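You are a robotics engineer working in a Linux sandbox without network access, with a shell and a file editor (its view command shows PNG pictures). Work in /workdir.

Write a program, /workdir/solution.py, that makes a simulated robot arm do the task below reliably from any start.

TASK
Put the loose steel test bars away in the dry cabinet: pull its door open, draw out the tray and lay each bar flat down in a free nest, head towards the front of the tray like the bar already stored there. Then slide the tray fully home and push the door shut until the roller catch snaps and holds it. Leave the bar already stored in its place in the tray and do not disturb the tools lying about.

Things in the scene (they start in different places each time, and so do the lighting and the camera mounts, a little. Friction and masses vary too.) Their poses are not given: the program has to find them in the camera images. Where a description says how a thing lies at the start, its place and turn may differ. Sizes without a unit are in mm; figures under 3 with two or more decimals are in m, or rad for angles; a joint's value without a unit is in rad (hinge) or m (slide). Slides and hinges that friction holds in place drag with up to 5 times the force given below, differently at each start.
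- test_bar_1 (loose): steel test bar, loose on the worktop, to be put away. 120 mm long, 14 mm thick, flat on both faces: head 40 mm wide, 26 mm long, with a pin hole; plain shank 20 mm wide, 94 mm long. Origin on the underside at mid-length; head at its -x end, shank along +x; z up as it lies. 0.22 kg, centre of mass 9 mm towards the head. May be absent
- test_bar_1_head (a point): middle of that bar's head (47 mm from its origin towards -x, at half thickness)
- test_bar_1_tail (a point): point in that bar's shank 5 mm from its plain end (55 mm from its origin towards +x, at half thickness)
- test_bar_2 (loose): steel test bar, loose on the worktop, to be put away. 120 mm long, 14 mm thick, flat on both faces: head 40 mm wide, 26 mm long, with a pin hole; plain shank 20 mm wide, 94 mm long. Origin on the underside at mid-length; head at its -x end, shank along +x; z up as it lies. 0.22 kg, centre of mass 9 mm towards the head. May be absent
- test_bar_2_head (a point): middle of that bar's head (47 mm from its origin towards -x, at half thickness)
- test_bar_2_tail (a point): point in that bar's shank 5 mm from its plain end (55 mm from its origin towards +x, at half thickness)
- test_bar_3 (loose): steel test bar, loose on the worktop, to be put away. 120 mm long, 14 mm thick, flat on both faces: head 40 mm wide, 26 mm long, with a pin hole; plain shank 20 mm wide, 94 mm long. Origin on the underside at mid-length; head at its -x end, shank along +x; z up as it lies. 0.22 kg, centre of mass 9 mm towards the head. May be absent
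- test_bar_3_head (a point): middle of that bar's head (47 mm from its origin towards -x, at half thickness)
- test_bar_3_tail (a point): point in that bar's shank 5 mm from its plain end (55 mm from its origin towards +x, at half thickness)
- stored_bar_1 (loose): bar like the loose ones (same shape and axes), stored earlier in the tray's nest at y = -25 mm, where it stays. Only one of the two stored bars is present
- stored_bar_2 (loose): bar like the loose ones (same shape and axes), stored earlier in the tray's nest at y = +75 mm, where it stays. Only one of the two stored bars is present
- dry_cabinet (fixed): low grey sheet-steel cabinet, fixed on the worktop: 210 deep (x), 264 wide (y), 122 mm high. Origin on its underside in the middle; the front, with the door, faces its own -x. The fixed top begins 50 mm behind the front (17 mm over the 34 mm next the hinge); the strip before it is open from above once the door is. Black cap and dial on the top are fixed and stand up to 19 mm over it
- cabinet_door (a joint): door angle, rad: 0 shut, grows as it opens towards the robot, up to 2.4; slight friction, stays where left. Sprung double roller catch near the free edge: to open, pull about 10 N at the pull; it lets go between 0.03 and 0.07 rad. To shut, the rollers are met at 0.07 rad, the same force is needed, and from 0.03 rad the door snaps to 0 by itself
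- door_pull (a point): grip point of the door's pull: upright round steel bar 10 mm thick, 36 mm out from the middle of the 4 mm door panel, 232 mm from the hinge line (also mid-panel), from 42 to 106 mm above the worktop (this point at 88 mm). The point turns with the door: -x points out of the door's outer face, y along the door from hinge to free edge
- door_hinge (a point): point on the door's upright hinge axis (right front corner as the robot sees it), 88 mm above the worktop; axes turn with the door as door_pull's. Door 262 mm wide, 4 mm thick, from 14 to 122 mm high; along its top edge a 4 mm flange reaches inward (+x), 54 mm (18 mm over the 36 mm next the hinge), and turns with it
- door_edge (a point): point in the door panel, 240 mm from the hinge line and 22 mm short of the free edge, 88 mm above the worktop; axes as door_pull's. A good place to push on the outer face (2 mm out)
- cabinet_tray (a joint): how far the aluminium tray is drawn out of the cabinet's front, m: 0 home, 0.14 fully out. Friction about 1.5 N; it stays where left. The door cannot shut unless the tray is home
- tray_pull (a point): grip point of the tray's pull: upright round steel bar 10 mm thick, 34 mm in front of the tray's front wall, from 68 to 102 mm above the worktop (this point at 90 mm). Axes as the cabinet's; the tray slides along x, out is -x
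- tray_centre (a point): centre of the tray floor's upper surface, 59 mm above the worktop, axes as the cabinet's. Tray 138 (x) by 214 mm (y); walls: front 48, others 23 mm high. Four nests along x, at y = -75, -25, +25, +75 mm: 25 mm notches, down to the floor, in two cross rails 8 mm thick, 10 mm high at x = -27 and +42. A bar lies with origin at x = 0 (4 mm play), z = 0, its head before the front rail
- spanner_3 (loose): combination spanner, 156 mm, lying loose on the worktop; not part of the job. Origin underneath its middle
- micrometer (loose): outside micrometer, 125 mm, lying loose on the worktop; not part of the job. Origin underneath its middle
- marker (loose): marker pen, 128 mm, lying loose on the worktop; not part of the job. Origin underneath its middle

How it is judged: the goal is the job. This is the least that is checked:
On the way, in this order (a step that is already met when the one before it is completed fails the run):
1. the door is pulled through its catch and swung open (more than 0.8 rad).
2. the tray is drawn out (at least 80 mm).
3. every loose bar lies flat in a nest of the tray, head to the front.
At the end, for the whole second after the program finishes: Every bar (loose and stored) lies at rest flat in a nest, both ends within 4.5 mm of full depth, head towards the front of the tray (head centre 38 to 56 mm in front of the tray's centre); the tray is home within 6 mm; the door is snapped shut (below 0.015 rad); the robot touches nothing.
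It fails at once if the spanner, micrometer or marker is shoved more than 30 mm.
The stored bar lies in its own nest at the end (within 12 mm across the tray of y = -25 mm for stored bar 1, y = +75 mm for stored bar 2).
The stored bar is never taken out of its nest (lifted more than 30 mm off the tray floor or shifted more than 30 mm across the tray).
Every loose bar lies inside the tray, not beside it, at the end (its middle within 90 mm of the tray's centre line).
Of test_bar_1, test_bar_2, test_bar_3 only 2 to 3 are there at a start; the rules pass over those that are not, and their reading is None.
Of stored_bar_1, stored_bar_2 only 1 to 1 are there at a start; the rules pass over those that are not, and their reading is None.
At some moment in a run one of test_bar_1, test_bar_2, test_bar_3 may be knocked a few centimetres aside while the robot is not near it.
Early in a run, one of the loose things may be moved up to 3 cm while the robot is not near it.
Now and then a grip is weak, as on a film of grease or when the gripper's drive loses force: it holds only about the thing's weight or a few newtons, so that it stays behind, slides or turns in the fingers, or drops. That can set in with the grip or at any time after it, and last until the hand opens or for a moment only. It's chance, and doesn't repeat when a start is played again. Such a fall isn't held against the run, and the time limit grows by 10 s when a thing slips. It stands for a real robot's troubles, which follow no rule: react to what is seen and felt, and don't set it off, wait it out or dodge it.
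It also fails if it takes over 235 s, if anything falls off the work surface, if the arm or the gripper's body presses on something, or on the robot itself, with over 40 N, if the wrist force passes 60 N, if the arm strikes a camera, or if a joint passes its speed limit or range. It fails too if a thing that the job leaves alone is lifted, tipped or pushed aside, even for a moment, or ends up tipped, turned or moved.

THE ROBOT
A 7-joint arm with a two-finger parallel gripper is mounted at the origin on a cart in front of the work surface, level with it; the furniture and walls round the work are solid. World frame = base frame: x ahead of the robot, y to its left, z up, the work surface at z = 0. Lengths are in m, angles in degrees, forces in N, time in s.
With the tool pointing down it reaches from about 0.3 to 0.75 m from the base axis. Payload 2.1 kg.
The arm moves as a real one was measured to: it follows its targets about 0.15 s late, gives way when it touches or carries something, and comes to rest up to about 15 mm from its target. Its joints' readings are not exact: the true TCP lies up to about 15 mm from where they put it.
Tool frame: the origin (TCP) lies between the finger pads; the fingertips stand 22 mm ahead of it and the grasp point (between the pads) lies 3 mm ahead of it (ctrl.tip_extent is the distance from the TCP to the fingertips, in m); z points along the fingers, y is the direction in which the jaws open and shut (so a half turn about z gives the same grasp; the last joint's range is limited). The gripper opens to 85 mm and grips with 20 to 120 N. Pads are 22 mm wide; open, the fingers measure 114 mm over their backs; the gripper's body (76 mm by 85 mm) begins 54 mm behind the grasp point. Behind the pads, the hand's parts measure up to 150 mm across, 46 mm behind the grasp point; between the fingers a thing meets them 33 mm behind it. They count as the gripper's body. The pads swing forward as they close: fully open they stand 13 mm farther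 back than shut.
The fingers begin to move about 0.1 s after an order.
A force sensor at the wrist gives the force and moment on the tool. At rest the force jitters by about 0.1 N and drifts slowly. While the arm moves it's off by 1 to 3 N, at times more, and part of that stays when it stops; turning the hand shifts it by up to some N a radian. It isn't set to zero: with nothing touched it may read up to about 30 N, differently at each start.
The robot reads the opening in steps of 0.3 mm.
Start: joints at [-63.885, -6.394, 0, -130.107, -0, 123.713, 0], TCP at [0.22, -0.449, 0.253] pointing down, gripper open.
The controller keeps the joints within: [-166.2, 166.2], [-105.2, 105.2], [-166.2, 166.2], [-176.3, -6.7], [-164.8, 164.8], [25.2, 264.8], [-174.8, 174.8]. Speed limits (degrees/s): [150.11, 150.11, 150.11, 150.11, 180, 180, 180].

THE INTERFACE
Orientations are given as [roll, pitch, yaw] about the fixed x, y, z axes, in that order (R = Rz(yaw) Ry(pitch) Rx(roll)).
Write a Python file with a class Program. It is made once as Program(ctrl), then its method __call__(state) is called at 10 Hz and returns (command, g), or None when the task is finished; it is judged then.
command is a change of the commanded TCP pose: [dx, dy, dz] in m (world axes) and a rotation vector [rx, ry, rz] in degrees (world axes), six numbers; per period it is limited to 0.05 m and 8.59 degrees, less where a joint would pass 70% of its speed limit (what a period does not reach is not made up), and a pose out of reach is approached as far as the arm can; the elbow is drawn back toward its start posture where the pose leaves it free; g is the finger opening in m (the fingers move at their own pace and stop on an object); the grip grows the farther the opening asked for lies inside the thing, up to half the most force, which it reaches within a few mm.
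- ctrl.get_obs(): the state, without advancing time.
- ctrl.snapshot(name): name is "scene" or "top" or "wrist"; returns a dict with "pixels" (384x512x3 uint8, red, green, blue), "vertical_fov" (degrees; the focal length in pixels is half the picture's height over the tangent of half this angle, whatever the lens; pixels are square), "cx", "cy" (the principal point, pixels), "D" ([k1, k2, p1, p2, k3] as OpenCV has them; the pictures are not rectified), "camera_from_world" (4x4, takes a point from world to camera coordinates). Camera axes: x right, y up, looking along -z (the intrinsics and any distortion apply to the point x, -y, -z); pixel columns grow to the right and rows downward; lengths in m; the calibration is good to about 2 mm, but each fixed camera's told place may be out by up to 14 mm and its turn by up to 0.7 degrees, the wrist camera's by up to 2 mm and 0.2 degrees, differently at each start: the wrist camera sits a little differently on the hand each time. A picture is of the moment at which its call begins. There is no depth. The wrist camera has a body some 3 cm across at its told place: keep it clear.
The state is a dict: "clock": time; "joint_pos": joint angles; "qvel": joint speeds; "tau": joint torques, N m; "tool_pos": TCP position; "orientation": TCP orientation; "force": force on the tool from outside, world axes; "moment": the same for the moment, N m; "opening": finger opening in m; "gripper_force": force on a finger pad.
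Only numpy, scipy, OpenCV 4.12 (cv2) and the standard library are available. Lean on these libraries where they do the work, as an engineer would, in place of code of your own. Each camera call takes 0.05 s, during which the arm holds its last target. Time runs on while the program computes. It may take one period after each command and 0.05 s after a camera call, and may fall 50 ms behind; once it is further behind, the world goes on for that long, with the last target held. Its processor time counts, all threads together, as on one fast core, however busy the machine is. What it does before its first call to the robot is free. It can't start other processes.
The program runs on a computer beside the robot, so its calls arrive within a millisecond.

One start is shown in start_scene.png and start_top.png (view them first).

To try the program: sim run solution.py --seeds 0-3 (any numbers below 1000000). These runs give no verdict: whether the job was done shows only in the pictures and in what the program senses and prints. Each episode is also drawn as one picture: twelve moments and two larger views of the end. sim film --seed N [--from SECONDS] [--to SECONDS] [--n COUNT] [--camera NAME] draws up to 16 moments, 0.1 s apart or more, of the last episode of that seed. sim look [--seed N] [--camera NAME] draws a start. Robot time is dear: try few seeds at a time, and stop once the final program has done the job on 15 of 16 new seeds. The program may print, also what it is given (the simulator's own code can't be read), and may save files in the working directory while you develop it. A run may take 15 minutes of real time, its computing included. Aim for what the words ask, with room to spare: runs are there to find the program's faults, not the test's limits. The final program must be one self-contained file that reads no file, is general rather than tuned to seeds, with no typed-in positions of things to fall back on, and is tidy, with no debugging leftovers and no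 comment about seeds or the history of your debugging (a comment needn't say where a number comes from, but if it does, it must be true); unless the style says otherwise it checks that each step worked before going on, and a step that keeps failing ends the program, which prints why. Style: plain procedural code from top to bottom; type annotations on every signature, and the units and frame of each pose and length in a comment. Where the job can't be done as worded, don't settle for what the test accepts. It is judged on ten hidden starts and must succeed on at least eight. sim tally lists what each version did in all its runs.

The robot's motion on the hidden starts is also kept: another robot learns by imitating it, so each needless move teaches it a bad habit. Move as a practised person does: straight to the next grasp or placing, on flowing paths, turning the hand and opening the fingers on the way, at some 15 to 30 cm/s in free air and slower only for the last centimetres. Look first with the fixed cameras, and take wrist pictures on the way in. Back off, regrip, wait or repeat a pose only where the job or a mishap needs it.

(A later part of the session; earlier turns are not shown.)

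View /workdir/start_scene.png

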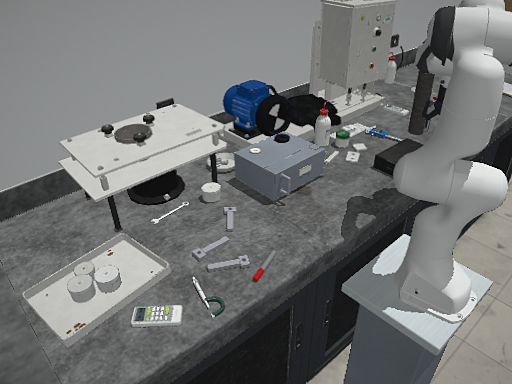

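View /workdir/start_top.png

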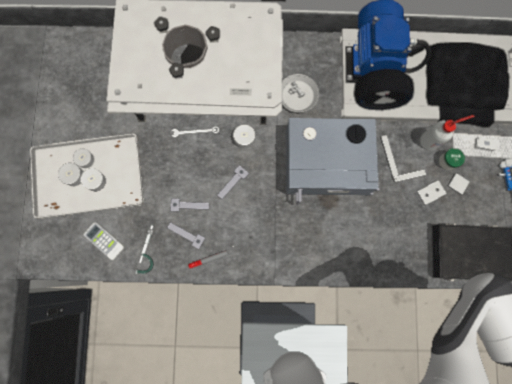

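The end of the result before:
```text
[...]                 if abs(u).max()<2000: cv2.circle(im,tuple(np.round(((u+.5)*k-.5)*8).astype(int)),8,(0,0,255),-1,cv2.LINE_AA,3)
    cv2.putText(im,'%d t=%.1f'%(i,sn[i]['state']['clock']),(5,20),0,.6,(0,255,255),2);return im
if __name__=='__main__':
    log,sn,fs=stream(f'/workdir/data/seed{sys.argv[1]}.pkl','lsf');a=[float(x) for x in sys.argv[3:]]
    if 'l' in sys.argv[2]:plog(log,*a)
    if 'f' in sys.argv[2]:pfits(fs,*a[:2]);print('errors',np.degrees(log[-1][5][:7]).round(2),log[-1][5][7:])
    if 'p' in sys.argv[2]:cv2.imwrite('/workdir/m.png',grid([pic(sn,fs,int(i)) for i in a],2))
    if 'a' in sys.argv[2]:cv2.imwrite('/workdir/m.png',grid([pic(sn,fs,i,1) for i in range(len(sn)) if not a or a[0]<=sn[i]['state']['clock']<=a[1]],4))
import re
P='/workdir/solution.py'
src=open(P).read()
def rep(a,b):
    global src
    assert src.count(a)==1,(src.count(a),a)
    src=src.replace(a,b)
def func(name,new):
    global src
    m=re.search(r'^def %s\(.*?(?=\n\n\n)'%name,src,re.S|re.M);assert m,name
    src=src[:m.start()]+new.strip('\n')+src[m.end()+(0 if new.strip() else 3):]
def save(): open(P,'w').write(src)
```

```bash
cd /workdir/dev && python3 show.py 0 l 31 37; echo; python3 show.py 0 l 41.5 55
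```

```bash
cd /workdir && sed -n 308,362p solution.py
```

```text
31.05  526  -85  162  -10 |e   2.8   1.0  -3.0  -0.1  -0.2   0.0 |F  -1.8  -0.2  -1.4 |g 26.1 0 q7 -3
31.15  524  -71  167  -10 |e   3.2   1.0  -2.4   0.0  -0.2   0.0 |F  -1.8  -0.5  -0.2 |g 26.1 0 q7 -2
31.25  520  -51  168  -11 |e   1.9   1.4   1.0   0.2  -0.3  -0.1 |F  -1.3  -0.9  -0.4 |g 37.6 0 q7 -2
31.35  516  -25  168  -12 |e   1.2   0.3   4.3   0.4  -0.3  -0.2 |F  -1.6  -1.8   1.0 |g 38.0 0 q7 -1
31.45  511    2  168  -13 |e   1.6  -1.4   5.2   0.3  -0.5  -0.3 |F  -2.4  -2.0   1.6 |g 38.0 0 q7 2
31.55  507   28  168  -14 |e  -0.1  -2.7   4.0   0.2  -0.2  -0.4 |F  -1.5  -1.6   0.7 |g 38.0 0 q7 5
31.65  502   55  168  -15 |e  -1.5  -3.0   1.9  -0.0   0.2  -0.3 |F  -1.5  -0.3  -0.1 |g 38.0 0 q7 10
31.75  498   82  168  -17 |e  -1.8  -1.0   0.9  -0.2   0.3  -0.2 |F  -1.8   0.9   0.4 |g 38.0 0 q7 14
31.85  493  108  167  -18 |e  -2.0   0.1   1.0  -0.2   0.3  -0.1 |F  -2.0   1.2  -0.4 |g 38.0 0 q7 18
31.95  489  134  163  -19 |e  -2.4  -0.3   1.5  -0.2   0.3  -0.1 |F  -3.0  -0.6  -0.6 |g 38.0 0 q7 22
32.05  485  160  157  -20 |e  -2.3  -1.0   1.8  -0.2   0.2  -0.1 |F  -1.4   0.4   0.8 |g 38.0 0 q7 27
32.15  480  185  149  -21 |e  -2.6  -1.3   2.9  -0.1   0.1  -0.1 |F  -2.1  -0.1   0.8 |g 38.0 0 q7 31
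32.25  476  210  140  -22 |e  -3.4  -1.6   4.3   0.1  -0.1  -0.1 |F  -0.7  -0.1  -0.7 |g 38.0 0 q7 35
32.35  472  235  131  -23 |e  -4.5  -2.6   4.3   0.1  -0.2  -0.1 |F  -1.9  -1.2  -0.7 |g 38.0 0 q7 39
32.45  467  260  122  -24 |e  -5.0  -3.6   4.3   0.0  -0.3  -0.1 |F  -2.4  -0.3   0.6 |g 38.0 0 q7 43
32.55  463  284  113  -25 |e  -3.7  -3.8   4.7   0.0  -0.3  -0.1 |F  -1.9  -0.3   0.4 |g 38.0 0 q7 47
32.70  459  301  103  -26 |e  -1.4  -6.0   4.6  -0.1  -0.1   0.1 |F  -1.0   1.4   0.1 |g 38.0 0 q7 53
32.80  456  312   91  -26 |e  -0.8  -1.9   1.4  -0.1   0.0  -0.3 |F  -1.0  -1.0   0.2 |g 38.0 0 q7 56
32.90  454  316   78  -26 |e   1.0  -5.6   2.8  -0.0  -0.0  -0.1 |F  -0.1  -1.0   0.1 |g 38.0 0 q7 59
33.05  454  316   63  -26 |e  -1.2  -1.2   4.5   0.0   0.0   0.1 |F  -1.6   1.6  -0.2 |g 38.0 0 q7 63
33.15  454  316   51  -26 |e  -2.3   1.5   0.8   0.0   0.1   0.0 |F  -0.3   1.0  -0.0 |g 38.0 0 q7 64
33.25  454  316   41  -26 |e  -1.3  -0.4   2.8   0.1  -0.0   0.0 |F  -0.2   0.7   0.4 |g 38.0 0 q7 65
33.40  454  316   33  -26 |e  -0.9  -1.1   3.4   0.2   0.0  -0.1 |F  -1.7  -0.1  -0.5 |g 38.0 0 q7 65
33.50  454  316   29  -26 |e  -0.3  -1.1  -0.4   0.2   0.1  -0.1 |F  -1.4   0.5   0.0 |g 38.0 0 q7 65
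33.60  454  316   26  -26 |e   0.2  -0.3   1.5   0.2   0.1  -0.1 |F  -0.6  -0.3  -0.2 |g 38.0 0 q7 65
33.70  454  316   25  -26 |e   0.2   0.5   1.1   0.1   0.2  -0.0 |F  -1.1   0.3   0.1 |g 38.0 0 q7 65
33.80  454  316   25  -26 |e  -0.2   0.7  -0.4   0.0   0.2   0.0 |F  -0.5  -0.4   0.1 |g 38.0 0 q7 65
33.90  454  316   25  -26 |e  -0.9   0.1  -1.1  -0.1   0.2   0.0 |F  -1.2  -0.6  -0.1 |g 38.0 0 q7 65
34.00  454  316   25  -26 |e  -1.0  -0.0  -0.7  -0.2   0.2   0.0 |F  -1.1  -0.3   0.2 |g 24.7 0 q7 65
34.10  454  316   29  -26 |e  -0.4   0.4  -0.0  -0.1   0.2   0.0 |F  -1.5  -0.1  -2.1 |g 18.0 63 q7 65
34.20  454  316   38  -26 |e  -0.5   0.1  -0.3  -0.1   0.2   0.0 |F  -1.7   0.1   0.1 |g 18.0 63 q7 65
34.30  454  315   52  -26 |e  -0.4   0.2  -1.2  -0.1   0.2   0.0 |F  -1.4  -0.2  -2.2 |g 18.0 63 q7 65
34.40  456  308   68  -26 |e  -0.0   0.6  -5.2   0.0   0.2  -0.3 |F  -1.6  -0.3  -3.4 |g 18.0 63 q7 65
34.50  459  295   82  -25 |e   0.8   1.2  -8.6   0.1   0.3  -0.3 |F  -1.2   0.0  -3.4 |g 18.0 63 q7 65
34.60  464  276   95  -24 |e   1.6   3.1  -9.2   0.2   0.4  -0.2 |F  -1.8  -0.3  -2.9 |g 18.0 63 q7 64
34.70  469  252  107  -23 |e   1.7   6.2  -7.4   0.2   0.3   0.0 |F  -1.9   0.9  -2.5 |g 18.0 63 q7 62
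34.85  475  229  119  -22 |e   0.5   8.9  -3.3   0.0  -0.0  -0.1 |F  -1.2   1.7  -1.0 |g 18.0 63 q7 59
34.95  480  205  131  -21 |e   0.3   2.3   0.4  -0.1  -0.1   0.2 |F  -2.2   0.5  -1.9 |g 18.0 63 q7 56
35.05  486  182  143  -20 |e  -0.4   4.1  -2.9  -0.2  -0.2   0.0 |F  -1.9   0.3  -3.5 |g 18.0 63 q7 52
35.15  491  158  154  -19 |e   1.4   1.9  -4.5  -0.3  -0.3  -0.1 |F  -0.7  -2.1  -2.6 |g 18.0 63 q7 48
35.25  497  133  161  -17 |e   3.1  -0.2  -4.2  -0.3  -0.3  -0.2 |F  -2.0  -1.5  -1.4 |g 18.0 63 q7 44
35.35  503  108  166  -16 |e   3.2  -0.6  -3.1  -0.3  -0.3  -0.2 |F  -1.3  -0.6   0.0 |g 19.3 19 q7 40
35.45  509   93  169  -15 |e   2.7   0.3  -1.0  -0.2  -0.4  -0.2 |F  -2.4  -1.0   0.5 |g 12.5 0 q7 36
35.55  516   90  170  -15 |e   2.1   1.1   1.7  -0.2  -0.5  -0.2 |F  -1.0  -1.3   1.2 |g 0.0 0 q7 32
35.65  522   97  173  -14 |e   1.1   1.3   2.6  -0.1  -0.6  -0.3 |F  -1.8  -1.3   0.2 |g 0.0 0 q7 28
35.75  529  115  176  -14 |e   0.2  -1.6   2.4  -0.2  -0.6  -0.5 |F  -1.8  -1.9  -0.5 |g 0.0 0 q7 26
35.85  534  129  178  -14 |e  -0.6  -2.5   2.5  -0.2  -0.5  -0.9 |F  -2.3  -1.2  -0.3 |g 0.0 0 q7 25
35.95  537  138  179  -14 |e  -0.8  -2.8   1.9  -0.0  -0.4  -0.5 |F  -1.6  -0.8   0.1 |g 0.0 0 q7 25
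36.05  539  142  180  -14 |e  -0.9  -4.0   0.8   0.1  -0.2  -0.0 |F  -1.3  -0.2   0.8 |g 0.0 0 q7 26
36.15  539  142  180  -14 |e  -0.8  -0.4  -0.1   0.1  -0.1   0.3 |F  -2.4   0.4   0.0 |g 0.0 0 q7 27
36.36  537  142  174  -14 |e  -0.0   1.5  -1.5   0.1   0.0   0.5 |F  -2.0  -0.8  -0.4 |g 0.0 0 q7 28
36.46  532  140  161  -15 |e   0.3   1.3  -1.6   0.1   0.0   0.4 |F  -1.8  -0.4   0.2 |g 0.0 0 q7 28
36.61  525  138  143  -15 |e   0.6   1.4   1.9   0.0   0.2   0.4 |F  -1.5  -0.2   0.2 |g 20.7 0 q7 28
36.71  516  136  123  -16 |e  -0.1   1.2   2.0   0.1   0.1   0.2 |F  -1.2  -0.4   0.9 |g 31.9 0 q7 29
36.81  509  134  106  -16 |e   0.2   1.0   3.8   0.1  -0.0   0.1 |F  -1.3  -0.5   1.2 |g 31.9 0 q7 29
36.91  505  133   91  -16 |e  -0.1   0.5   3.8   0.1  -0.0  -0.0 |F  -0.7  -0.5  -0.4 |g 31.9 0 q7 29

41.56  533  -41  116   -9 |e   1.2   0.3  -1.3   0.1  -0.1   0.0 |F  -2.0  -0.6  -0.4 |g 26.1 0 q7 3
41.66  533  -41  133   -9 |e   1.6   0.5  -2.7   0.1  -0.2   0.1 |F  -2.0  -0.8  -1.2 |g 26.1 0 q7 3
41.76  526  -41  145   -9 |e   1.4   0.7  -3.8   0.1  -0.2   0.3 |F  -1.6   0.4  -1.3 |g 26.1 0 q7 3
41.86  513  -42  151   -9 |e   1.7   0.9  -3.7   0.1  -0.1   0.4 |F  -2.4  -0.8  -0.2 |g 26.1 0 q7 3
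41.96  493  -42  153   -9 |e   1.6   0.8  -1.8   0.2  -0.2   0.5 |F  -1.5  -1.2  -0.1 |g 26.1 0 q7 3
42.06  466  -43  153   -9 |e   4.7  -0.1   2.1   0.2  -0.5   0.5 |F   0.8  -0.2   1.2 |g 26.1 0 q7 3
42.16  440  -44  153   -9 |e   6.0  -1.4   3.1   0.2  -0.6   0.3 |F  -0.2  -1.1   1.2 |g 12.5 0 q7 3
42.26  421  -45  149   -9 |e   4.2  -2.5   2.4   0.1   0.0   0.2 |F   0.0  -0.5   0.7 |g 0.3 0 q7 3
42.36  409  -45  142   -9 |e   4.1  -3.0   1.2  -0.0   0.5   0.1 |F  -0.7  -1.1  -0.9 |g 0.0 0 q7 3
42.46  404  -45  131   -9 |e   3.2  -2.8   0.8   0.0   0.5  -0.0 |F  -2.9  -1.4  -0.8 |g 0.0 0 q7 3
42.56  404  -45  118   -9 |e   0.9  -2.0   2.7   0.1   0.3  -0.1 |F  -3.7  -0.8   0.3 |g 0.0 0 q7 3
42.66  404  -45  110   -9 |e  -0.8  -0.6   4.4   0.3   0.0  -0.3 |F  -2.4  -1.2   0.9 |g 0.0 0 q7 3
42.76  406  -46  105   -9 |e  -2.2   0.6   5.5   0.3  -0.2  -0.2 |F  -2.5  -0.5  -0.1 |g 0.0 0 q7 3
42.86  410  -46  104   -9 |e  -3.5   1.2   5.8   0.1  -0.2  -0.1 |F  -2.4  -0.1  -0.7 |g 0.0 0 q7 3
42.96  418  -48  104   -9 |e  -2.8   1.3   3.4   0.0  -0.1  -0.0 |F  -2.2  -0.2  -1.0 |g 0.0 0 q7 3
43.06  431  -50  104   -9 |e  -3.1   1.1   0.8  -0.1   0.3  -0.0 |F  -2.4   0.1  -0.2 |g 0.0 0 q7 3
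43.16  445  -52  104   -9 |e  -1.9   1.1  -0.1  -0.1   0.4  -0.2 |F  -2.2   0.3  -1.0 |g 0.0 0 q7 3
43.26  461  -54  104   -9 |e  -0.6   1.4   0.8  -0.1   0.0  -0.2 |F  -9.2   0.5   6.1 |g 0.0 7 q7 3
43.36  478  -57  104   -9 |e  -4.9   2.1   0.8  -0.1   0.5  -0.3 |F  -5.4   0.6  -1.4 |g 0.0 1 q7 3
43.46  494  -60  104   -9 |e  -7.0   2.5   0.9  -0.1   0.6  -0.2 |F  -5.3   0.3  -1.7 |g 0.0 1 q7 2
43.56  511  -62  104   -9 |e  -7.5   2.6   0.8  -0.1   0.6  -0.2 |F  -4.2   0.8  -1.2 |g -0.0 1 q7 2
43.66  527  -65  104   -9 |e  -6.8   2.6   0.8  -0.1   0.5  -0.2 |F  -4.2   0.1   0.5 |g -0.0 1 q7 2
43.76  539  -67  104   -9 |e  -5.9   2.5   0.8  -0.1   0.5  -0.2 |F  -4.2   0.5   0.9 |g -0.0 1 q7 2
43.86  549  -68  104   -9 |e  -5.4   2.4   0.8  -0.2   0.4  -0.3 |F  -4.7  -0.0   0.7 |g -0.0 1 q7 2
43.96  556  -69  104   -9 |e  -4.8   2.4   0.8  -0.2   0.4  -0.3 |F  -3.5   0.5   1.0 |g -0.0 1 q7 1
44.06  561  -70  104   -9 |e  -3.9   2.3   0.8  -0.2   0.3  -0.3 |F  -3.3  -0.1   0.8 |g -0.0 1 q7 1
44.16  566  -71  104   -9 |e  -3.0   2.2   0.8  -0.3   0.2  -0.3 |F  -3.1   1.3   1.3 |g -0.0 1 q7 1
44.26  571  -72  104   -9 |e  -2.4   2.1   0.8  -0.3   0.2  -0.3 |F  -3.0   0.7   0.4 |g -0.0 1 q7 1
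44.36  575  -72  104   -9 |e  -3.3   2.2   0.7  -0.3   0.4  -0.3 |F  -7.6   1.3   3.7 |g -0.0 3 q7 1
44.46  578  -73  104   -9 |e  -8.0   2.9   0.8  -0.3   1.1  -0.4 |F  -9.6   2.0   2.5 |g -0.0 4 q7 1
44.56  580  -73  104   -9 |e -12.6   3.6   1.0  -0.3   1.6  -0.4 |F -11.9   2.1   3.6 |g -0.0 5 q7 1
44.66  580  -73  104   -9 |e -16.4   4.2   1.1  -0.3   2.1  -0.4 |F -13.5   2.2   4.2 |g -0.0 6 q7 1
44.76  557  -68  107   -9 |e -19.0   4.6   1.2  -0.3   2.4  -0.4 |F -15.3   2.6   4.5 |g -0.0 7 q7 1
44.86  554  -68  108   -9 |e -20.5   4.9   1.2  -0.3   2.4  -0.4 |F -14.5   2.4   4.5 |g -0.0 6 q7 1
44.96  550  -68  115   -9 |e -17.1   4.1   0.7  -0.2   2.1  -0.3 |F  -1.8  -0.2  -0.7 |g -0.0 0 q7 1
45.06  547  -68  127   -9 |e   1.6   0.1  -0.5  -0.0   0.4  -0.1 |F  -1.7  -1.1   0.2 |g 0.0 0 q7 1
45.16  546  -69  141   -8 |e   2.8  -0.2  -1.2  -0.0   0.2  -0.3 |F  -1.8  -0.8  -0.6 |g 0.0 0 q7 1
45.26  542  -76  155   -6 |e   1.7  -0.3  -3.4  -0.0   0.4  -0.4 |F  -2.4  -0.2  -1.1 |g 0.0 0 q7 1
45.36  534  -88  164   -2 |e   3.0  -0.4  -4.0   0.0   0.0  -0.2 |F  -1.7  -0.8  -0.7 |g 0.0 0 q7 1
45.46  522 -107  169    4 |e   2.6   0.3  -3.1   0.1  -0.3   0.4 |F  -2.1  -0.0  -0.7 |g 0.0 0 q7 -1
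45.56  508 -129  169   12 |e   2.9   2.2  -1.0   0.2  -0.5   0.7 |F  -2.3  -1.1   0.2 |g 0.0 0 q7 -4
45.66  493 -152  170   19 |e   4.6   3.0   1.7   0.2  -1.0   0.7 |F  -1.8   1.2   0.2 |g 0.0 0 q7 -10
45.76  479 -175  170   27 |e   4.2   3.0   2.4   0.1  -1.2   0.5 |F  -2.2   0.7   0.6 |g 0.0 0 q7 -19
45.86  465 -198  170   35 |e   2.4   2.3   1.9   0.0  -0.8  -0.1 |F  -1.7  -1.9  -0.3 |g 0.0 0 q7 -29
45.96  450 -221  171   42 |e   0.5   1.1   0.7   0.1  -0.6  -0.3 |F  -2.4  -1.6  -1.1 |g 0.0 0 q7 -39
46.06  436 -243  171   50 |e  -0.1   1.0   0.1   0.2  -0.4  -0.4 |F  -2.2  -2.5  -0.4 |g 0.0 0 q7 -50
46.16  421 -266  172   58 |e  -0.1   1.7   0.1   0.3  -0.5  -0.5 |F  -2.2  -1.2  -0.1 |g 0.0 0 q7 -61
46.26  407 -289  172   65 |e  -0.0   2.2   0.3   0.2  -0.6  -0.5 |F  -1.5  -3.0   0.3 |g 0.0 0 q7 -71
46.36  395 -307  173   72 |e  -0.1   2.4   0.3   0.1  -0.6  -0.6 |F  -3.2  -2.5  -1.5 |g 0.0 0 q7 -82
46.46  387 -320  169   76 |e  -0.2   2.4   0.3  -0.0  -0.7  -0.6 |F  -0.9  -0.5  -1.6 |g 0.0 0 q7 -93
46.56  383 -327  162   78 |e  -0.7   3.0  -0.1  -0.1  -0.7  -1.1 |F  -1.9  -2.9   0.0 |g 0.0 0 q7 -102
46.66  382 -328  151   79 |e  -2.6   3.1   0.2  -0.2  -0.6  -1.4 |F  -2.8  -2.7   0.7 |g 0.0 0 q7 -110
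46.76  382 -328  137   79 |e  -3.9   2.6   2.3  -0.3  -0.5  -1.4 |F  -4.0  -2.9   1.2 |g 0.0 0 q7 -116
46.86  381 -325  127   79 |e  -3.8   1.7   3.9  -0.3  -0.3  -1.3 |F  -2.1  -3.0   0.6 |g 0.0 0 q7 -119
46.96  378 -319  121   79 |e  -3.3   0.7   4.2  -0.0   0.0  -0.8 |F  -2.0  -2.9  -0.1 |g 0.0 0 q7 -120
47.06  373 -310  118   78 |e  -2.4   1.7   2.8   0.3   0.2  -0.6 |F  -2.0  -4.1  -0.1 |g 0.0 0 q7 -120
47.16  366 -295  118   77 |e  -1.9   1.8  -0.4   0.5   0.4  -0.2 |F  -1.4  -4.2  -0.6 |g 0.0 0 q7 -120
47.26  358 -277  118   74 |e  -1.9   1.1  -2.1   0.6   0.3  -0.0 |F  -1.5  -3.6  -0.6 |g 0.0 0 q7 -119
47.36  351 -256  118   70 |e  -1.0  -0.8  -3.8   0.7   0.3  -0.2 |F  -0.9  -4.0  -0.6 |g 0.0 0 q7 -118
47.46  346 -233  118   65 |e   0.7  -3.9  -4.2   0.6   0.4  -0.3 |F  -1.4  -9.9  -1.8 |g -0.0 3 q7 -115
47.56  343 -210  118   60 |e   0.9  -5.8  -3.4   0.6   0.5  -0.3 |F  -1.5  -6.8  -2.8 |g -0.0 1 q7 -110
47.66  343 -186  118   55 |e   0.4  -5.3  -3.1   0.6   0.5  -0.1 |F  -2.2  -6.5  -3.8 |g -0.0 1 q7 -104
47.76  346 -162  118   50 |e   0.2  -4.1  -2.4   0.5   0.5   0.2 |F  -1.7  -4.5  -2.5 |g -0.0 1 q7 -97
47.86  352 -139  118   45 |e  -0.4  -3.6  -1.2   0.4   0.6   0.4 |F  -0.3  -4.7  -2.4 |g -0.0 1 q7 -89
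47.96  361 -117  118   40 |e  -1.5  -4.3   0.2   0.2   0.9   0.6 |F  -0.9  -4.5  -1.3 |g -0.0 1 q7 -81
48.06  372  -97  118   35 |e  -2.3  -4.2   1.1   0.1   0.9   0.5 |F  -1.6  -4.2  -2.6 |g -0.0 1 q7 -74
48.16  386  -77  118   30 |e  -2.6  -3.4   1.5   0.0   0.6   0.4 |F  -1.7  -5.4  -2.4 |g -0.0 1 q7 -66
48.26  402  -60  118   25 |e  -3.4  -3.5   1.7  -0.0   0.5   0.4 |F  -2.4  -5.1  -1.5 |g -0.0 1 q7 -59
48.36  420  -44  118   20 |e  -4.8  -4.3   2.2  -0.2   0.4   0.3 |F  -2.7  -4.7  -1.4 |g -0.0 1 q7 -51
48.46  440  -31  118   16 |e  -5.6  -4.7   2.2  -0.4   0.3   0.3 |F  -3.4  -3.3  -2.1 |g -0.0 1 q7 -43
48.56  461  -21  118   11 |e  -5.4  -3.9   2.2  -0.3   0.1   0.3 |F  -4.8  -3.6  -0.9 |g -0.0 1 q7 -35
48.66  484  -13  118    6 |e  -5.0  -2.8   2.3  -0.1  -0.1   0.2 |F  -3.6  -6.4  -0.4 |g -0.0 1 q7 -28
48.76  504   -8  118    1 |e  -5.3  -2.8   2.3  -0.0   0.0   0.3 |F  -4.4  -3.9  -1.0 |g -0.0 1 q7 -20
48.86  521   -6  118   -2 |e  -5.8  -2.5   2.3   0.1   0.2   0.4 |F  -4.8  -3.8   0.3 |g -0.0 1 q7 -13
48.96  533   -5  118   -4 |e  -5.8  -1.7   2.3   0.1   0.2   0.6 |F  -2.7  -4.2   0.5 |g -0.0 1 q7 -6
49.06  541   -5  118   -5 |e  -5.2   0.2   1.6   0.2   0.2   0.8 |F  -2.6  -4.1   1.1 |g -0.0 1 q7 -1
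49.16  547   -5  118   -6 |e  -4.2   1.4   0.7   0.3   0.3   0.9 |F  -3.4  -1.5   1.5 |g -0.0 1 q7 3
49.26  553   -6  118   -6 |e  -3.1   1.5   0.1   0.3   0.3   0.9 |F  -4.3  -0.5   1.2 |g -0.0 1 q7 5
49.36  558   -6  118   -7 |e  -2.2   1.6   0.1   0.3   0.3   0.7 |F  -4.0  -0.2   1.7 |g -0.0 1 q7 7
49.46  564   -7  118   -8 |e  -6.8   2.1   0.2   0.1   1.0   0.5 |F  -9.9   0.3   3.2 |g -0.0 4 q7 8
49.56  569   -7  118   -8 |e -12.6   2.7   0.4  -0.1   1.7   0.4 |F -13.5   0.8   4.8 |g -0.0 6 q7 8
49.66  572   -7  118   -9 |e -17.7   3.2   0.6  -0.3   2.2   0.5 |F -15.4   2.0   4.1 |g -0.0 7 q7 9
49.76  573   -8  118   -9 |e -23.1   3.7   0.7  -0.5   2.9   0.6 |F -19.8   2.0   7.6 |g 0.0 9 q7 10
49.86  539   -3  119   -8 |e -27.1   4.1   0.9  -0.7   3.4   0.7 |F -21.0   2.7   6.6 |g 0.0 10 q7 10
49.96  534   -3  120   -7 |e -28.9   4.2   0.8  -0.8   3.5   0.8 |F -18.4   3.0   6.2 |g 0.0 9 q7 10
50.06  530   -2  126   -7 |e -24.6   3.5   0.6  -0.7   3.0   0.7 |F  -9.7   1.7   3.0 |g 0.0 5 q7 10
50.16  526   -2  138   -7 |e   1.9  -0.1  -0.4  -0.1   0.2  -0.2 |F  -5.0   1.0   0.5 |g 0.0 2 q7 10
50.26  525   -2  154   -7 |e   6.5  -0.4  -2.4   0.2  -0.4  -0.3 |F  -1.7  -0.3  -0.9 |g 0.0 0 q7 9
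50.36  527   -2  174   -7 |e   9.1  -0.9  -5.1   0.4  -0.8  -0.3 |F  -1.9  -0.8  -1.5 |g 0.0 0 q7 9
50.46  528   -2  193   -7 |e  10.6  -1.4  -5.8   0.4  -0.9  -0.3 |F  -2.8   0.1  -1.7 |g 0.0 0 q7 8
50.56  529   -3  206   -7 |e   9.8  -1.2  -5.1   0.2  -1.1  -0.3 |F  -2.2  -0.5  -1.1 |g 0.0 0 q7 7
50.66  530   -3  215   -7 |e   7.3  -0.4  -4.0   0.0  -1.1  -0.2 |F  -2.8   0.9  -0.8 |g 0.0 0 q7 7
50.76  530   -3  218   -7 |e   5.7   0.0  -1.4  -0.1  -1.2  -0.1 |F  -1.8  -0.2   0.2 |g 0.0 0 q7 7
50.86  527   -2  212   -6 |e   4.5  -0.2   1.1  -0.3  -1.2  -0.1 |F  -3.0   0.8   1.3 |g 0.0 0 q7 7
51.01  520   -2  201   -6 |e   3.1  -1.0   1.7  -0.3  -1.0  -0.2 |F  -1.7  -0.4   0.9 |g 0.0 0 q7 7
51.11  514   -2  186   -6 |e   2.7  -1.2   0.9  -0.3  -0.9  -0.1 |F  -1.6  -0.8   0.2 |g 0.0 0 q7 7
51.21  508   -1  167   -6 |e   2.2  -1.3   1.7  -0.2  -0.5  -0.1 |F  -0.6  -1.1   0.9 |g 0.0 0 q7 6
51.31  505   -1  151   -6 |e   2.1  -1.3   2.2  -0.2  -0.4  -0.1 |F  -1.1  -1.2   1.9 |g 0.0 0 q7 6
51.41  505   -1  137   -6 |e   0.9  -1.0   2.5  -0.2  -0.4  -0.2 |F  -2.2  -0.4   0.4 |g 0.0 0 q7 6
51.51  508   -1  127   -6 |e   0.0  -0.6   3.3  -0.1  -0.3  -0.3 |F  -2.1  -0.4  -0.9 |g 0.0 0 q7 6
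51.61  514   -2  121   -6 |e  -1.1  -0.4   2.7   0.1  -0.3  -0.3 |F  -2.6   0.2  -1.1 |g 0.0 0 q7 6
51.71  523   -3  118   -6 |e  -0.8  -0.4   2.2   0.1  -0.2  -0.1 |F  -2.3  -0.7   0.0 |g 0.0 0 q7 6
51.81  534   -3  118   -6 |e  -1.1  -0.3   1.1   0.2  -0.1  -0.0 |F  -2.1  -1.0  -0.6 |g 0.0 0 q7 6
51.91  543   -4  118   -6 |e  -2.1   0.3   0.4   0.2   0.2   0.0 |F  -3.1  -0.2  -1.0 |g 0.0 0 q7 6
52.01  550   -5  118   -7 |e  -1.0   1.0   0.2   0.4  -0.1   0.0 |F  -1.7  -1.1  -0.1 |g 0.0 0 q7 6
52.11  556   -6  118   -7 |e  -0.3   1.5  -0.4   0.5  -0.3   0.1 |F  -2.0  -0.2  -0.5 |g 0.0 0 q7 6
52.21  562   -7  118   -8 |e  -3.4   1.9  -0.6   0.5   0.4   0.3 |F -10.3  -0.1   5.5 |g -0.0 4 q7 6
52.31  568   -7  118   -8 |e -10.1   2.6  -0.3   0.4   1.3   0.4 |F -12.1   0.9   2.6 |g 0.0 5 q7 7
52.41  572   -8  118   -9 |e -15.5   3.3  -0.1   0.3   2.0   0.5 |F -14.1   1.1   2.8 |g 0.0 6 q7 7
52.51  575   -8  118   -9 |e -21.1   4.1   0.1   0.1   2.7   0.5 |F -18.8   2.1   5.7 |g 0.0 9 q7 7
52.61  577   -8  118   -9 |e -26.6   4.8   0.3  -0.0   3.3   0.6 |F -21.0   2.3   6.4 |g 0.0 10 q7 8
52.71  577   -8  118   -9 |e -28.8   5.1   0.3  -0.1   3.6   0.7 |F -18.5   2.8   3.6 |g 0.0 8 q7 8
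52.81  548   -3  118   -8 |e -24.8   4.7   0.5   0.0   3.1   0.8 |F  -4.0   0.2  -1.5 |g 0.0 0 q7 8
52.91  542   -3  118   -8 |e -22.3   4.3   0.7   0.1   3.1   0.8 |F -17.2   2.5   6.2 |g -0.0 8 q7 8
53.01  536   -3  122   -7 |e -17.5   3.3   0.7   0.1   2.5   0.6 |F  -2.1  -0.2  -0.0 |g -0.0 0 q7 8
53.11  530   -2  131   -7 |e   6.8  -1.0  -0.0   0.1  -0.4  -0.3 |F  -1.8  -0.4   0.7 |g -0.0 0 q7 8
53.21  527   -2  144   -7 |e  10.0  -1.7  -2.2   0.2  -0.9  -0.4 |F  -0.9  -1.0  -0.2 |g 0.0 0 q7 8
53.31  528   -2  163   -7 |e  10.1  -1.5  -5.2   0.2  -0.9  -0.6 |F  -2.3  -0.5  -1.0 |g 0.0 0 q7 8
53.41  529   -2  183   -7 |e   9.8  -1.3  -6.0   0.1  -0.8  -0.5 |F  -3.1  -0.2  -0.7 |g 0.0 0 q7 8
53.51  531   -3  199   -7 |e  10.0  -1.2  -4.8  -0.0  -0.9  -0.3 |F  -2.2  -1.1  -1.3 |g 0.0 0 q7 8
53.61  532   -3  211   -7 |e   7.8  -1.0  -4.2  -0.1  -0.9  -0.2 |F  -2.2  -0.7  -1.1 |g 0.0 0 q7 7
53.71  532   -3  217   -7 |e   5.9  -0.7  -3.0  -0.1  -1.0  -0.1 |F  -2.2   0.7  -0.2 |g 0.0 0 q7 7
53.81  532   -3  218   -7 |e   4.7  -0.6  -0.7  -0.2  -1.0  -0.0 |F  -2.0  -0.5  -0.2 |g 0.0 0 q7 7
53.91  532   -3  218   -7 |e   3.7  -0.5   0.9  -0.2  -1.0  -0.1 |F  -1.7  -0.3   0.7 |g 0.0 0 q7 7
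```

```text
def share_in_sight(view: View, edges: Array, pose: Array) -> float:
    return float(sample(view.clear, project(view, locate(pose, edges[None, :, :3]))).mean())


def slopes(shade: Array, clear: Array, width: float) -> Array:
    """Two-channel gradient at a scale of `width` pixels, with strong edges levelled off at 1."""
    soft = cv2.GaussianBlur(shade, (0, 0), width)
    rise = [cv2.Sobel(soft, cv2.CV_32F, *order, scale=width / 3.2) * clear for order in ((1, 0), (0, 1))]
    size = cv2.magnitude(*rise) + 0.15
    return cv2.merge([part / size for part in rise])


def search(view: View, edges: Array, guesses: list[Array], reach: float, step: float) -> list[Array]:
    """Slide each guessed pose up to `reach` (m) in x and y, by `step` (m), to where the edges match
    best. Returns the poses, best first."""
    offsets = step * np.arange(-round(reach / step), round(reach / step) + 1)
    shifts = np.stack(np.meshgrid(offsets, offsets), -1).reshape(-1, 2).astype(np.float32)
    points = locate(guesses[len(guesses) // 2], edges[:, :3])
    per_metre = np.stack([project(view, points + 0.001 * e) - project(view, points) for e in np.eye(3)[:2]], 1) * 1000
    slides = shifts @ per_metre.astype(np.float32)
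    rise = slopes(view.shade, view.clear, max(1.0, 0.5 * step * np.median(np.linalg.norm(per_metre[:, 0], axis=1))))
    signed = edges[:, 6] != 0
    ranked = []
    for pose in guesses:
        pixels, normals = (part.astype(np.float32) for part in edge_pixels(view, edges, pose))
        normals[signed] *= edges[signed, 6:]
        match = (sample(rise, pixels[:, None] + slides) @ normals[..., None])[..., 0]
        score = (np.maximum(match[signed], 0) ** 2).sum(0) + (match[~signed] ** 2).sum(0)
        ranked.append((score.max(), pose + vec(*shifts[score.argmax()], 0, 0, 0, 0)))
    return [pose for _, pose in sorted(ranked, key=lambda entry: -entry[0])]


def find_edges(view: View, edges: Array, pose: Array, reach: float) -> tuple[Array, Array, Array, Array]:
    """Look `reach` pixels to either side of each edge point for its edge in the picture. Returns how
    far off each lies (pixels), the normals, the strengths (0..1) and which points are in sight."""
    pixels, normals = edge_pixels(view, edges, pose)
    offsets = np.arange(-reach - 1, reach + 1.01, 0.5)
    across = pixels[:, None] + offsets[:, None] * normals[:, None]
    along = (normals[:, ::-1] * vec(1, -1))[:, None]
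    profile = sum(sample(view.shade, across + k * along) for k in (-1.5, 0.0, 1.5)) / 3
    in_sight = sample(view.clear, pixels[:, None])[:, 0] > 0.99
    rise = (profile[:, 2:] - profile[:, :-2]) * (sample(view.clear, across[:, 1:-1]) > 0.99)
    rise = np.where(edges[:, 6:] == 0, np.abs(rise), rise * edges[:, 6:])
    before, here, after, offsets = rise[:, :-2], rise[:, 1:-1], rise[:, 2:], offsets[2:-2]
    strength = np.where((here >= before) & (here > after), np.maximum(here - 0.008, 0), 0)
    strength = strength / (strength + 0.025)
    pick = (np.arange(len(edges)), (strength * np.exp(-0.5 * (offsets / reach) ** 2)).argmax(1))
    fine = 0.25 * (after - before)[pick] / np.maximum((2 * here - before - after)[pick], 1e-6)
    return offsets[pick[1]] + np.clip(fine, -0.25, 0.25), normals, strength[pick] * in_sight, in_sight


def refine(view: View, edges: Array, start: Array, expected: Array, doubt: Array, reaches: tuple[int, ...]) -> Fit:
    """Robust least-squares fit of a pose to the picture's edges, from `start`, looking fewer pixels
    off each round. `expected` is the pose known beforehand and `doubt` its covariance."""
    pose, sureness = start.copy(), np.linalg.inv(doubt)
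```

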